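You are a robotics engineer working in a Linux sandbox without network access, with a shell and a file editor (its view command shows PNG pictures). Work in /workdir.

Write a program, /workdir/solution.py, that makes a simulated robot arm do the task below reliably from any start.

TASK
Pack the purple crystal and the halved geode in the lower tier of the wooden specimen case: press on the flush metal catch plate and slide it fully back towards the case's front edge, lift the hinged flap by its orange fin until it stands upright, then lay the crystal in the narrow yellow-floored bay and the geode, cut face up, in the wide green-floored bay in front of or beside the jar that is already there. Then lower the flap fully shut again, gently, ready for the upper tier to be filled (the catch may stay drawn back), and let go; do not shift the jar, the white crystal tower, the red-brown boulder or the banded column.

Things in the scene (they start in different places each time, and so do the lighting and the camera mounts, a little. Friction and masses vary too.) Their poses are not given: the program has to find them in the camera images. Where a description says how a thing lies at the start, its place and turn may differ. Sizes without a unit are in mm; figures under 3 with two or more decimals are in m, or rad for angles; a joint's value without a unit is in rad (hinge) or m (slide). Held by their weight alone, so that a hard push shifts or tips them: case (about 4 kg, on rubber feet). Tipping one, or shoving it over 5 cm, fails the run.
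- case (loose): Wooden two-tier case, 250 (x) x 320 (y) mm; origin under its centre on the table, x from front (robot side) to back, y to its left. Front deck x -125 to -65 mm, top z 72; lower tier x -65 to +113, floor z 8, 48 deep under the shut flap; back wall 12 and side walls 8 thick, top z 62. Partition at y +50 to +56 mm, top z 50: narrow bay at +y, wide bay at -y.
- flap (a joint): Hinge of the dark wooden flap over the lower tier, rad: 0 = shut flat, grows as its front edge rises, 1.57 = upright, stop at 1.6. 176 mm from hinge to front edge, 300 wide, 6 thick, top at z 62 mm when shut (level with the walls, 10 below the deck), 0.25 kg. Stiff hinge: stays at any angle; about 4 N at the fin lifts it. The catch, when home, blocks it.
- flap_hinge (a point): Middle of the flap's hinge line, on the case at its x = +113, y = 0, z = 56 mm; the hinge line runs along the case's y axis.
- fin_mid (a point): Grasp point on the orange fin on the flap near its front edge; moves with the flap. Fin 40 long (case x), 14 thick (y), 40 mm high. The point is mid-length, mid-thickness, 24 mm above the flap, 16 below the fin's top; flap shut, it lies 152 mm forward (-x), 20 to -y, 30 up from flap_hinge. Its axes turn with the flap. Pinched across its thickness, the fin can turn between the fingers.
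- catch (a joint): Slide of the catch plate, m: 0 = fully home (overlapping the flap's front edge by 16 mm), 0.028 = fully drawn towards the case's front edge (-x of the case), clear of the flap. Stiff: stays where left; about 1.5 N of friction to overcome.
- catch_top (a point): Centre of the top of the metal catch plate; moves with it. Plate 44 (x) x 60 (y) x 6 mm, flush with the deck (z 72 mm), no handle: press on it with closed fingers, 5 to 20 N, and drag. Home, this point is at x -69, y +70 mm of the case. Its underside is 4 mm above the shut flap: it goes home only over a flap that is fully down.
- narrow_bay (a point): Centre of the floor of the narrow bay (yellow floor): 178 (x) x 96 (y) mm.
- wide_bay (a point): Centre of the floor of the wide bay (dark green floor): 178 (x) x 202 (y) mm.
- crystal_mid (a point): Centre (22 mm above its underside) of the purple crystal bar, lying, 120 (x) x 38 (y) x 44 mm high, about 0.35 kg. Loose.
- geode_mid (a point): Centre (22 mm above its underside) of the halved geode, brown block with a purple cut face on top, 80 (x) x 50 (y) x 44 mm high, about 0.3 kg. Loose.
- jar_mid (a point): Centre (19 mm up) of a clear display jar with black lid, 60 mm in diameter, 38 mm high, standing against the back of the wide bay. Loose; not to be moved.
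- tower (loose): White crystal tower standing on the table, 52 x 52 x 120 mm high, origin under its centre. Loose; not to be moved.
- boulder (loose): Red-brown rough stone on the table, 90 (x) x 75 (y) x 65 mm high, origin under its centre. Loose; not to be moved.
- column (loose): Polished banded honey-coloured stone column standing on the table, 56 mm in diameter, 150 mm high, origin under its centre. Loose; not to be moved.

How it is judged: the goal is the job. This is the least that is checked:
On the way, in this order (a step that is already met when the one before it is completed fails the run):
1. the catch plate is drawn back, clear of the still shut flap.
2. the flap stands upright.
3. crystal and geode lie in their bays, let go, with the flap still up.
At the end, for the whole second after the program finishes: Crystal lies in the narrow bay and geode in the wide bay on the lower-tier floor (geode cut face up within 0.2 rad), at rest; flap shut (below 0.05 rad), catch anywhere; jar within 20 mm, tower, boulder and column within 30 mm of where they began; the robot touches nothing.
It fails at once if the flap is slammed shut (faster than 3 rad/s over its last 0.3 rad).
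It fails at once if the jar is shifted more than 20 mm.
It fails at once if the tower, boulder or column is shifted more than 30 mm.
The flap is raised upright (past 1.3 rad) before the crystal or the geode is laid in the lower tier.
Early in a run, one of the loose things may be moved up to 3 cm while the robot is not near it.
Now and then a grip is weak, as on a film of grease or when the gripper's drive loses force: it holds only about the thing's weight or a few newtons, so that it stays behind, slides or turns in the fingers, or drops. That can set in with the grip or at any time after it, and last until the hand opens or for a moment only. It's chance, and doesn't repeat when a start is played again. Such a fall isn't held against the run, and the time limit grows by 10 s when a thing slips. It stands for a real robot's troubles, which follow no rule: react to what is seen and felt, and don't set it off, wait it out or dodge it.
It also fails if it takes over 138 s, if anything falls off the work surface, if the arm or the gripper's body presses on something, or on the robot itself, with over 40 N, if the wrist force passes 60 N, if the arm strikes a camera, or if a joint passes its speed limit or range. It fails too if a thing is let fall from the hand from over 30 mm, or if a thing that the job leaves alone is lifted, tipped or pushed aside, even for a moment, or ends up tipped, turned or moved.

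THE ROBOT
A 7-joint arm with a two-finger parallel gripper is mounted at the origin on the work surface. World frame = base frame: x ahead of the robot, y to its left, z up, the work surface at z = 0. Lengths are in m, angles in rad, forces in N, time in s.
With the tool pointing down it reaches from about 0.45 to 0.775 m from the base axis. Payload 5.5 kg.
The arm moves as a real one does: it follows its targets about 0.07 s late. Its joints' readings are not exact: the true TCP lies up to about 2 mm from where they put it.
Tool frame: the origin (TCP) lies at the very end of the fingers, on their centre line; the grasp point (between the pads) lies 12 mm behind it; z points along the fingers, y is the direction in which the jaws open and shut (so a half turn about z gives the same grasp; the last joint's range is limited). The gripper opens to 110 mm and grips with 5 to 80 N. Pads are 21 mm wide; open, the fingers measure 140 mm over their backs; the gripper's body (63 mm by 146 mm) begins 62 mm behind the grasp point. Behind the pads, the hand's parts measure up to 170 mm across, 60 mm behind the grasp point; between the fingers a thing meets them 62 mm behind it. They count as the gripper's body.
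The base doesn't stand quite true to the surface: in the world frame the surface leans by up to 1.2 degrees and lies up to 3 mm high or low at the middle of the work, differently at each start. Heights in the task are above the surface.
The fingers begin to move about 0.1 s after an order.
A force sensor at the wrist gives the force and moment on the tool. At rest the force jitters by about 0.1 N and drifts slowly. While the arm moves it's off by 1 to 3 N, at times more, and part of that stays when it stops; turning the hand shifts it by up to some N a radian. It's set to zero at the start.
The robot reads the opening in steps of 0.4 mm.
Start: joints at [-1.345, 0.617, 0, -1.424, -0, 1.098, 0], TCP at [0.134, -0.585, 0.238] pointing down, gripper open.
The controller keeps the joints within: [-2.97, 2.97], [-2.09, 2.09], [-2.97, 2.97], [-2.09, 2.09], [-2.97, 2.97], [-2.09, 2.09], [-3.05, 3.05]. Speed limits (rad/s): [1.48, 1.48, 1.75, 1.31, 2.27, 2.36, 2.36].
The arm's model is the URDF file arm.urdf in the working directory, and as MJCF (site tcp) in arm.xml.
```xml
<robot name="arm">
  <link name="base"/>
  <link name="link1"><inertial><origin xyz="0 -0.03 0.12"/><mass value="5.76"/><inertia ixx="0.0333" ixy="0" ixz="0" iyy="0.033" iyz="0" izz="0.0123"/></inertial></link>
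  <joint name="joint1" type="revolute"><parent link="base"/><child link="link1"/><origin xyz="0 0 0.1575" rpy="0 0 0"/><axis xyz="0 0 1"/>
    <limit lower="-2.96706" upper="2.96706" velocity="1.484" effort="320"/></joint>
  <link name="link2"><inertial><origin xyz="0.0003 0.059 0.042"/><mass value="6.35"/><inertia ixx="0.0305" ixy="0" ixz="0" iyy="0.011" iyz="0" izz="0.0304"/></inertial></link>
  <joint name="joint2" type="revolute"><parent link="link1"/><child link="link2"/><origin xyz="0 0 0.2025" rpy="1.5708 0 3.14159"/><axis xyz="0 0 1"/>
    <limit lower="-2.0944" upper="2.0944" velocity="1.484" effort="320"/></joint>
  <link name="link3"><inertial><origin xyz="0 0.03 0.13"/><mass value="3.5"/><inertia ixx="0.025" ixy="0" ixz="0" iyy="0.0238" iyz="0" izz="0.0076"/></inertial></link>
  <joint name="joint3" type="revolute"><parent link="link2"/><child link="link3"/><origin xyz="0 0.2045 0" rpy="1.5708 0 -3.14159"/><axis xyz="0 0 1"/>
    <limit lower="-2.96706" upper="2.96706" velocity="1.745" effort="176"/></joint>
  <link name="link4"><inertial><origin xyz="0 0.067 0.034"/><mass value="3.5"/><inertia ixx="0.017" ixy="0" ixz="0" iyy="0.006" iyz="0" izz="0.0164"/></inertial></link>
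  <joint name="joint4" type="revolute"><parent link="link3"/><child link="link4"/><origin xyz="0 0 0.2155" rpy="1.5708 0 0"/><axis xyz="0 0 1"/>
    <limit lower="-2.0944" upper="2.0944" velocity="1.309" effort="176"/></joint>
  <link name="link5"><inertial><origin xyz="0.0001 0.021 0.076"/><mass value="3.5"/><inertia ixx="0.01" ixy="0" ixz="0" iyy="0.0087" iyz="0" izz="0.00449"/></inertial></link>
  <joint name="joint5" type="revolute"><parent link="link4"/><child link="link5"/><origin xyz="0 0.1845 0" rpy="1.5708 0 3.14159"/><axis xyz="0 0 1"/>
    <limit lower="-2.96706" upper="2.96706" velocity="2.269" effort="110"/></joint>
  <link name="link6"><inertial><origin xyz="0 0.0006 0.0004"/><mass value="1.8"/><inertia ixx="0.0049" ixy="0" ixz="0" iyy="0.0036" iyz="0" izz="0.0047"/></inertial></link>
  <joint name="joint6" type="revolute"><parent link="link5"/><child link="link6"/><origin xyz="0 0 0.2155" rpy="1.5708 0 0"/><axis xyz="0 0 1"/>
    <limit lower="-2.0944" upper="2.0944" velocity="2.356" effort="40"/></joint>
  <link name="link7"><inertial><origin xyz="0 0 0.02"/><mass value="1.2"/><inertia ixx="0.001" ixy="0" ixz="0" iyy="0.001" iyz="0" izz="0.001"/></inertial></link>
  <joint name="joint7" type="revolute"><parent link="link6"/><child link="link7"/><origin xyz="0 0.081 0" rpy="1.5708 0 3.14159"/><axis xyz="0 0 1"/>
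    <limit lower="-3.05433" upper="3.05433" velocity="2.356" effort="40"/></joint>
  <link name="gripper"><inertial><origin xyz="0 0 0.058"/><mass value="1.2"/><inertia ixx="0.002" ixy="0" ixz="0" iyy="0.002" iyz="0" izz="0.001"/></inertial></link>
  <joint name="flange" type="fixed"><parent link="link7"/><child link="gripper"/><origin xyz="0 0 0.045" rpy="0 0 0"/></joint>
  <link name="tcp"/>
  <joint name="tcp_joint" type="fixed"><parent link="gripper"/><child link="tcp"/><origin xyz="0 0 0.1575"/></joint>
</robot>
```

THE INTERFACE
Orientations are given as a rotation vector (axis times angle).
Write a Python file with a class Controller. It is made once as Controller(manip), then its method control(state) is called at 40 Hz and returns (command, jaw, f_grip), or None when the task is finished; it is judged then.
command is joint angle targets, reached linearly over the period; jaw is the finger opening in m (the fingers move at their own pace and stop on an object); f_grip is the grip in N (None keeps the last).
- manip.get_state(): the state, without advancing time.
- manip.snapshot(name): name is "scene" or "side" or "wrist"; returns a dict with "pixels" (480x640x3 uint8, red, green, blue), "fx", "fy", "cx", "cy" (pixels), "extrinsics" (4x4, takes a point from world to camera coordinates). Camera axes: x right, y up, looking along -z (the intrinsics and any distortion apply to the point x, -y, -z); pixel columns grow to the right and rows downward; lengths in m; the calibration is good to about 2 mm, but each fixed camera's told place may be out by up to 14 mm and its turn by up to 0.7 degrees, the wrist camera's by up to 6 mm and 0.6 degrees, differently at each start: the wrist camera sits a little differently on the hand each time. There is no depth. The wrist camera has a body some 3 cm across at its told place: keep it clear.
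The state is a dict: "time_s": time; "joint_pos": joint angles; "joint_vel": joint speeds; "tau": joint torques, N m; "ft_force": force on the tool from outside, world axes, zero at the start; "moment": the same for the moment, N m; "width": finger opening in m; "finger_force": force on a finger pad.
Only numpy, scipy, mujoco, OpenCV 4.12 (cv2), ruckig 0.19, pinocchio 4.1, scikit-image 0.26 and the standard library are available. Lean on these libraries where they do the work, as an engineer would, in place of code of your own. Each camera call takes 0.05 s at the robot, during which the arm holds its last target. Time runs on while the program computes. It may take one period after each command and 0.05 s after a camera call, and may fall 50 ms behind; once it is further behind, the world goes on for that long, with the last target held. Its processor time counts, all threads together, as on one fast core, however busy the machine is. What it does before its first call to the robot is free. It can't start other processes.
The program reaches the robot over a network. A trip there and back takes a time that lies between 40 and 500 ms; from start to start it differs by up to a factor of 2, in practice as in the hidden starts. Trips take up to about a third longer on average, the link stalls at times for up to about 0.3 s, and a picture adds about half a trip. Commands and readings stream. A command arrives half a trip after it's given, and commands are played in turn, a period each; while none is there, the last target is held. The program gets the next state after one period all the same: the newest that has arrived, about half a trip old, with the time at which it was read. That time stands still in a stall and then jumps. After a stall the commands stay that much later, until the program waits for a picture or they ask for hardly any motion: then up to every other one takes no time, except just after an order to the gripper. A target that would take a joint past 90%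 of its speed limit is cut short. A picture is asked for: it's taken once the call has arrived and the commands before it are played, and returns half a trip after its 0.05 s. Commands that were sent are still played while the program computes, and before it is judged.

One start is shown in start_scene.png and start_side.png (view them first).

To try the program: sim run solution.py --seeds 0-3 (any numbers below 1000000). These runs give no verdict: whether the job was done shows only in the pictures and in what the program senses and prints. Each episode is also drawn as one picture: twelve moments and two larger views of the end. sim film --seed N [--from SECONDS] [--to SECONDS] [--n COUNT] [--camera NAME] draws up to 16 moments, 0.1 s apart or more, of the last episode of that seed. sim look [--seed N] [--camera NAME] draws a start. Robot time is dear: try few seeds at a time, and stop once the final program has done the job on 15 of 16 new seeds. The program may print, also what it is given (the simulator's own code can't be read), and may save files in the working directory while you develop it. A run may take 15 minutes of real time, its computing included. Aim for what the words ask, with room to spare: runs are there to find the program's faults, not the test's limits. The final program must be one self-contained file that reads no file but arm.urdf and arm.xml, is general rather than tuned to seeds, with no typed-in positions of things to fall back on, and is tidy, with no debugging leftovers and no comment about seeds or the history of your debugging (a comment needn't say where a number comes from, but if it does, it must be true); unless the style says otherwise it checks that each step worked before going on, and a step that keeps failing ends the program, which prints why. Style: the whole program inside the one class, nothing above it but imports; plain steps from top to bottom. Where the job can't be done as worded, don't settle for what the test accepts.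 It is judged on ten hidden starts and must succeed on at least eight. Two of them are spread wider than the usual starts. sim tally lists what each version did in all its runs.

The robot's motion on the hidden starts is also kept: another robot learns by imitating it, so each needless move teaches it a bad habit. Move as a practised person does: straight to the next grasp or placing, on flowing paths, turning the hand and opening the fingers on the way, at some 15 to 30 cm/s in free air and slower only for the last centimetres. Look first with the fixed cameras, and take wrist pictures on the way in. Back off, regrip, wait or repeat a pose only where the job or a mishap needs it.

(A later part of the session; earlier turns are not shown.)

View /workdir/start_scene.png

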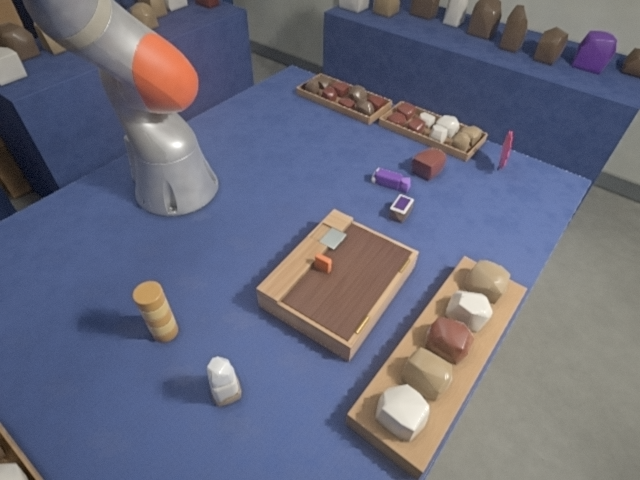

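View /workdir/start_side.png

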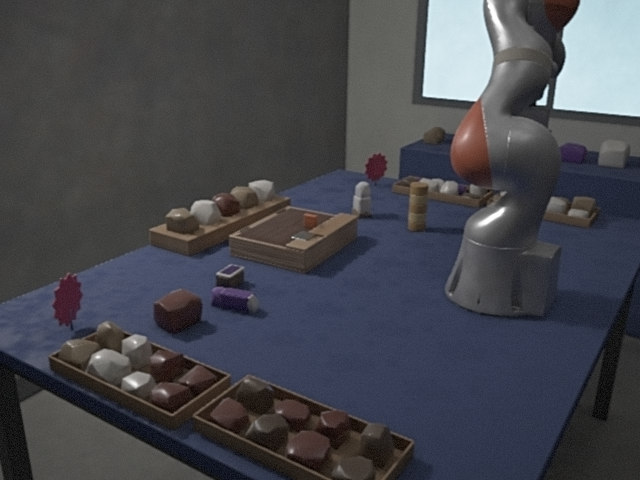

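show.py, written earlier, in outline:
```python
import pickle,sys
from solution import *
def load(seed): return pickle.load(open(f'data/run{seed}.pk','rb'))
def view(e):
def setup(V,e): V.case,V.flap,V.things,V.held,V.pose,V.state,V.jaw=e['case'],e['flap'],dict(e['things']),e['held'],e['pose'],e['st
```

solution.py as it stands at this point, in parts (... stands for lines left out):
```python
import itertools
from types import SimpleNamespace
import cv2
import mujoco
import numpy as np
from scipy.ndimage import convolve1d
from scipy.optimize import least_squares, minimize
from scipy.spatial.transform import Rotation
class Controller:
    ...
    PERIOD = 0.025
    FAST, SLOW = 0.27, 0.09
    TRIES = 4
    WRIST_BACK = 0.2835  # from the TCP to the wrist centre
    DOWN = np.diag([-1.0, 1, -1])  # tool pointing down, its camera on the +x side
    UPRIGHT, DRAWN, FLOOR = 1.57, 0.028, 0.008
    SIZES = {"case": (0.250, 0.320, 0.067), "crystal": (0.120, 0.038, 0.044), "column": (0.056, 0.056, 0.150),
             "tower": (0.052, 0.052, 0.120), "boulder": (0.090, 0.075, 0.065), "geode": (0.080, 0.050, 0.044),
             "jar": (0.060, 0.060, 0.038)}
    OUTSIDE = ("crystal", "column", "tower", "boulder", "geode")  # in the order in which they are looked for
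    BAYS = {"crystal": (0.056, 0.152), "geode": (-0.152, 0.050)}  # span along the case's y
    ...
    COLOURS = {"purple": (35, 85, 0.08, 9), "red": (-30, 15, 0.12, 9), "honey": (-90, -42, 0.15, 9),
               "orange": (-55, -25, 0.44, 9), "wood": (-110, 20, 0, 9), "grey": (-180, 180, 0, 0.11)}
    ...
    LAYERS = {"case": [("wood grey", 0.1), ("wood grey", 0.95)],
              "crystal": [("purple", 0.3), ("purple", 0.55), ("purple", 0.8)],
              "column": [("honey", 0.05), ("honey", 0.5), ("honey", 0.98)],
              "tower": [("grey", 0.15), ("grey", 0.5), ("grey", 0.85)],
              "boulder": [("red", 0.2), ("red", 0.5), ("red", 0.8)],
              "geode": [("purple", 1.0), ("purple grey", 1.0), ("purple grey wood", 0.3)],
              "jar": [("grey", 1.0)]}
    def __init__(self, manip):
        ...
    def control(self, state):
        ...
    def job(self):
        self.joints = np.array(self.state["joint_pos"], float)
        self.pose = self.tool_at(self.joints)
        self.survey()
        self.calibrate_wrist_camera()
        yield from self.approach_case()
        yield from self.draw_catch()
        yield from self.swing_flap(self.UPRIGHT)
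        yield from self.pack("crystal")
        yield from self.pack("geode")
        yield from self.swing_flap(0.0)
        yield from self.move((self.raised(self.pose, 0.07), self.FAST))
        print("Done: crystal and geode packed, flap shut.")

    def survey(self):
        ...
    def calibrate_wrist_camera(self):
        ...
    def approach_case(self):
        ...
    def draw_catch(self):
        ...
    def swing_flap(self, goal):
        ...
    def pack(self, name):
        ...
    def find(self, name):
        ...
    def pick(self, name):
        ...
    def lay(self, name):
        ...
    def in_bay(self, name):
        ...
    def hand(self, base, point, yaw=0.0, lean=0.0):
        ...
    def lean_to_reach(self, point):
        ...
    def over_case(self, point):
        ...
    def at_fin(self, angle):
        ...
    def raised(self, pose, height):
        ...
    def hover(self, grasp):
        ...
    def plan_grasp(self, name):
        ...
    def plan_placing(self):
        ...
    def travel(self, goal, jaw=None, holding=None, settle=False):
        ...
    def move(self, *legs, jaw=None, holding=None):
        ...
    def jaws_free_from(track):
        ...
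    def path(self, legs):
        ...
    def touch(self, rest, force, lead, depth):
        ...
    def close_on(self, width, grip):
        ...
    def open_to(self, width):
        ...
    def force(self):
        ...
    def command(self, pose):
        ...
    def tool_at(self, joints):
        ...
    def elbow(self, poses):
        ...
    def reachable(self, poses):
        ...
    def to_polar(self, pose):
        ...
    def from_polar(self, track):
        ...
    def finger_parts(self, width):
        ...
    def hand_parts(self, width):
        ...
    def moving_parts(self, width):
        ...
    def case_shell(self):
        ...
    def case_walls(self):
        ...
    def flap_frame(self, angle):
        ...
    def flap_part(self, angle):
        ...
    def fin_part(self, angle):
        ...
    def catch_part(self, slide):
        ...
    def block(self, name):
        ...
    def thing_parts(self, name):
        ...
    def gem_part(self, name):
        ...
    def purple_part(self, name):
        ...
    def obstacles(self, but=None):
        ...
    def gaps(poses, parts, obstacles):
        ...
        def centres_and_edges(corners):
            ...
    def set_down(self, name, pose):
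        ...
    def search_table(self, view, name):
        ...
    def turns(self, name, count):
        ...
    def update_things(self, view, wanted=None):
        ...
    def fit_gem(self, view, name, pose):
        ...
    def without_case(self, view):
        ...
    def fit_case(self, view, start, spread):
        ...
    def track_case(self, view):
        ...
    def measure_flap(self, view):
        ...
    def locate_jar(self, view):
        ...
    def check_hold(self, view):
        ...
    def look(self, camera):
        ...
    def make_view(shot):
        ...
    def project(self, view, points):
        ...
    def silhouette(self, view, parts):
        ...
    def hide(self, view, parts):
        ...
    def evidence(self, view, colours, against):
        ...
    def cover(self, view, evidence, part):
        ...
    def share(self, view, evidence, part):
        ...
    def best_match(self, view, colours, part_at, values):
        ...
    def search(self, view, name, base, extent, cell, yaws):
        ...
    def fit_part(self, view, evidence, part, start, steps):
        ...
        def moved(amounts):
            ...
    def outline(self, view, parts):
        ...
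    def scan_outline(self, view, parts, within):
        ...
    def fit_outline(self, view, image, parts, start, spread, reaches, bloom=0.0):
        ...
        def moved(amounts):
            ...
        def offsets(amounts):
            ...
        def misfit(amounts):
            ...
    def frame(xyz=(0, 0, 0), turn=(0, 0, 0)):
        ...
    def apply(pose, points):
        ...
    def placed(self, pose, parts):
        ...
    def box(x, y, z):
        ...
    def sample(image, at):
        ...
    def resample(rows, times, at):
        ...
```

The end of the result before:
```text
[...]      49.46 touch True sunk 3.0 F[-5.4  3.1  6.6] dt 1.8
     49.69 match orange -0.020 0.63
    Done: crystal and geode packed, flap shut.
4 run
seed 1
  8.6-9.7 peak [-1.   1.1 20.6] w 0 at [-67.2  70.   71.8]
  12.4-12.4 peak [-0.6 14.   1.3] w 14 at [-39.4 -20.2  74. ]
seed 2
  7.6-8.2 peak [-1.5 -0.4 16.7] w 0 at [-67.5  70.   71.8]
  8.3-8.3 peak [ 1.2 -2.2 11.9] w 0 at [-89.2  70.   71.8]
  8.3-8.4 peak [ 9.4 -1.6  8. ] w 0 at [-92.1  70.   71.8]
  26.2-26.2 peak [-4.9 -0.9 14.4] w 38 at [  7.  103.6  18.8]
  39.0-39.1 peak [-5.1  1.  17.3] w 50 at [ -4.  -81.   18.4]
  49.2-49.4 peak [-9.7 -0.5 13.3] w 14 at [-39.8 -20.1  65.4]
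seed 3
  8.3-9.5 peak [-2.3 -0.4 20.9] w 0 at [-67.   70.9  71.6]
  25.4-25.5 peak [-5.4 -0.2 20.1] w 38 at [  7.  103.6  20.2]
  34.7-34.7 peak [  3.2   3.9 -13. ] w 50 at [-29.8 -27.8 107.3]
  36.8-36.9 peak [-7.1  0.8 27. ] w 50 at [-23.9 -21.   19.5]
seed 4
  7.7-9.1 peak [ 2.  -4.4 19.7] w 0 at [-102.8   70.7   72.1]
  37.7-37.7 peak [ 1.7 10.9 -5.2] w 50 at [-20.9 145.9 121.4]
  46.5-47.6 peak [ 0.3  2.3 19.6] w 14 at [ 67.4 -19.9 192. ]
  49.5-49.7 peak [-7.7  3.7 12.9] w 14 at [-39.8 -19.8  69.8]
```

```bash
cd /workdir; cat > t9.py <<'E'
from show import *
V=Controller(None);o=[]
for s in (0,14,1,2,3,4):
  L,tr=load(s)
  for e in L:
    if e['tag']=='swing_flap':
      v=view(e); setup(V,e); im=v.pixels.astype('u1'); up=V.apply(np.linalg.inv(V.case),V.pose[:3,3])[2]>.15
      for a,c in (((1.5,(255,0,0)),(1.57,(0,255,0))) if up else ((0,(0,255,0)),(.05,(255,0,0)))):
        for p in (V.fin_part(a),V.flap_part(a)): cv2.polylines(im,[cv2.convexHull((V.project(v,V.apply(V.case,p))*16).astype('i4'))],True,c,shift=4)
      ev=(V.evidence(v,'orange',1)*127+128).astype('u1')
      im=np.hstack([im[220:440,130:640],cv2.cvtColor(ev,cv2.COLOR_GRAY2RGB)[220:440,180:320]]); cv2.putText(im,f"{s} {e['t']:.1f}",(5,20),0,.7,(255,255,255),2); o.append(im)
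while len(o)%3:o.append(o[0]*0)
cv2.imwrite('m0.png',np.vstack([np.hstack(o[i:i+3]) for i in range(0,len(o),3)])[...,::-1])
np.set_printoptions(precision=3,suppress=True,linewidth=150)
L,tr=load(1); print(tr[(tr[:,0]>20.3)&(tr[:,0]<21.5)][::3,:9]); print(tr[(tr[:,0]>35.8)&(tr[:,0]<37)][::3,:9])
E
python3 t9.py
```

View /workdir/m0.png

```text
[[20.317 -0.141  1.15  -0.041  0.064  0.     0.385  0.181  0.023]
 [20.433 -0.127  1.173 -0.014  0.055  0.     0.386  0.181  0.023]
 [20.475 -0.131  1.238  0.047  0.048  0.     0.386  0.181  0.023]
 [20.525 -3.922  4.015  2.146  0.04   1.407  0.386  0.181  0.023]
 [20.65  -0.171  1.139  0.089  0.038 17.998  0.386  0.181  0.023]
 [20.733 -0.206  1.183  0.22   0.038 17.998  0.385  0.181  0.023]
 [20.8   -0.175  1.028  0.151  0.038 14.665  0.385  0.181  0.023]
 [20.875 -0.263  0.994  0.176  0.038 14.49   0.385  0.181  0.023]
 [20.942 -0.245  1.034  0.227  0.038 14.483  0.385  0.181  0.023]
 [21.025 -0.297  0.964  0.316  0.038 14.482  0.385  0.181  0.023]
 [21.108  0.045  1.179 -1.89   0.038 14.482  0.385  0.181  0.023]
 [21.175  0.328  0.874 -3.501  0.038 14.482  0.385  0.181  0.024]
 [21.217 -0.401  0.729 -3.956  0.038 14.482  0.385  0.181  0.027]
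 [21.3    0.623  0.856 -3.812  0.038 14.481  0.386  0.181  0.037]
 [21.408 -0.092  0.262 -0.738  0.009  0.     0.386  0.182  0.061]
 [21.475 -0.005  1.377 -0.437  0.002  0.     0.387  0.182  0.078]]
[[35.817 -0.088  0.988  0.254  0.073  0.     0.457  0.396  0.011]
 [35.892 -0.148  1.128  0.413  0.065  0.     0.457  0.396  0.011]
 [35.975  0.003  1.158  0.236  0.052  0.     0.457  0.396  0.011]
 [36.05  -0.143  1.095  0.322  0.05  17.999  0.457  0.396  0.011]
 [36.125 -0.184  1.078  0.421  0.05  17.999  0.457  0.396  0.011]
 [36.192 -0.23   1.104  0.443  0.05  18.     0.457  0.396  0.011]
 [36.25  -0.215  1.046  0.363  0.05  18.     0.457  0.396  0.011]
 [36.35  -0.319  1.029  0.482  0.05  18.     0.457  0.396  0.011]
 [36.433 -0.309  0.953  0.493  0.05  18.     0.457  0.396  0.011]
 [36.5    0.097  1.601 -2.091  0.05  18.     0.457  0.396  0.011]
 [36.567  0.172  1.434 -3.294  0.05  18.     0.457  0.396  0.011]
 [36.633 -0.38   1.07  -4.428  0.05  18.     0.457  0.396  0.013]
 [36.708  0.432  0.591 -4.731  0.05  18.     0.457  0.396  0.021]
 [36.792 -0.64   0.864 -5.558  0.05  17.995  0.457  0.396  0.036]
 [36.875  0.024  0.714 -0.475  0.016  0.     0.458  0.396  0.057]
 [36.942 -0.609  1.912 -0.195  0.004  0.     0.458  0.396  0.075]]
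```

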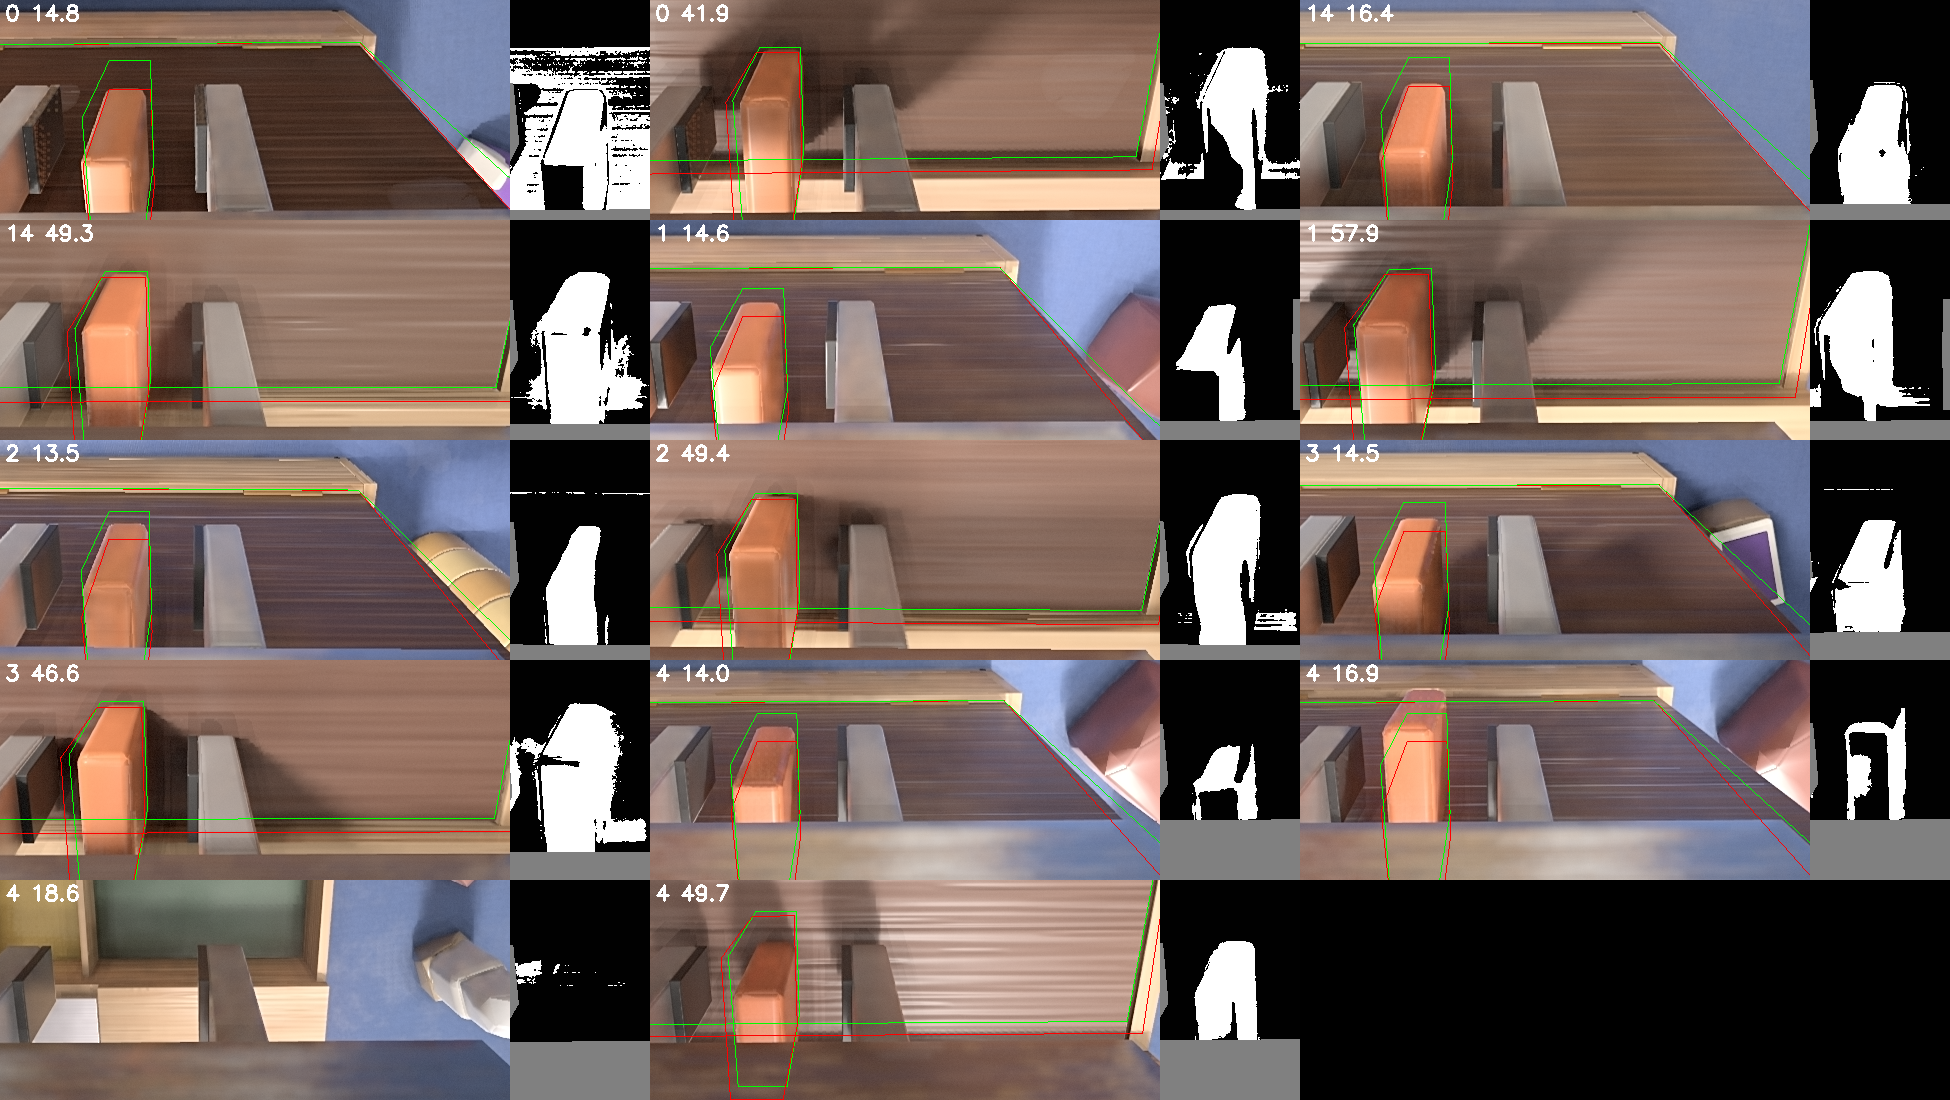

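```bash
cd /workdir; cat > t10.py <<'E'
from show import *
V=Controller(None);o=[]
for s in sys.argv[1:]:
  L,tr=load(s)
  for e in L:
    if e['tag']=='lay' and e['held'] and e['held'][0]=='crystal':
      v=view(e); setup(V,e); im=v.pixels.astype('u1'); P=V.pose@V.held[1]
      cv2.polylines(im,[cv2.convexHull((V.project(v,V.apply(P,V.purple_part('crystal')))*16).astype('i4'))],True,(0,255,0),shift=4)
      ev=(V.evidence(v,'purple',1)*127+128).astype('u1')
      im=np.hstack([im[100:450,130:380],cv2.cvtColor(ev,cv2.COLOR_GRAY2RGB)[100:450,130:380]]); cv2.putText(im,f"{s} {e['t']:.1f}",(5,20),0,.7,(255,255,255),2); o.append(im)
while len(o)%4:o.append(o[0]*0)
cv2.imwrite('m0.png',np.vstack([np.hstack(o[i:i+4]) for i in range(0,len(o),4)])[...,::-1])
E
python3 t10.py 1 2 3 4
```

View /workdir/m0.png

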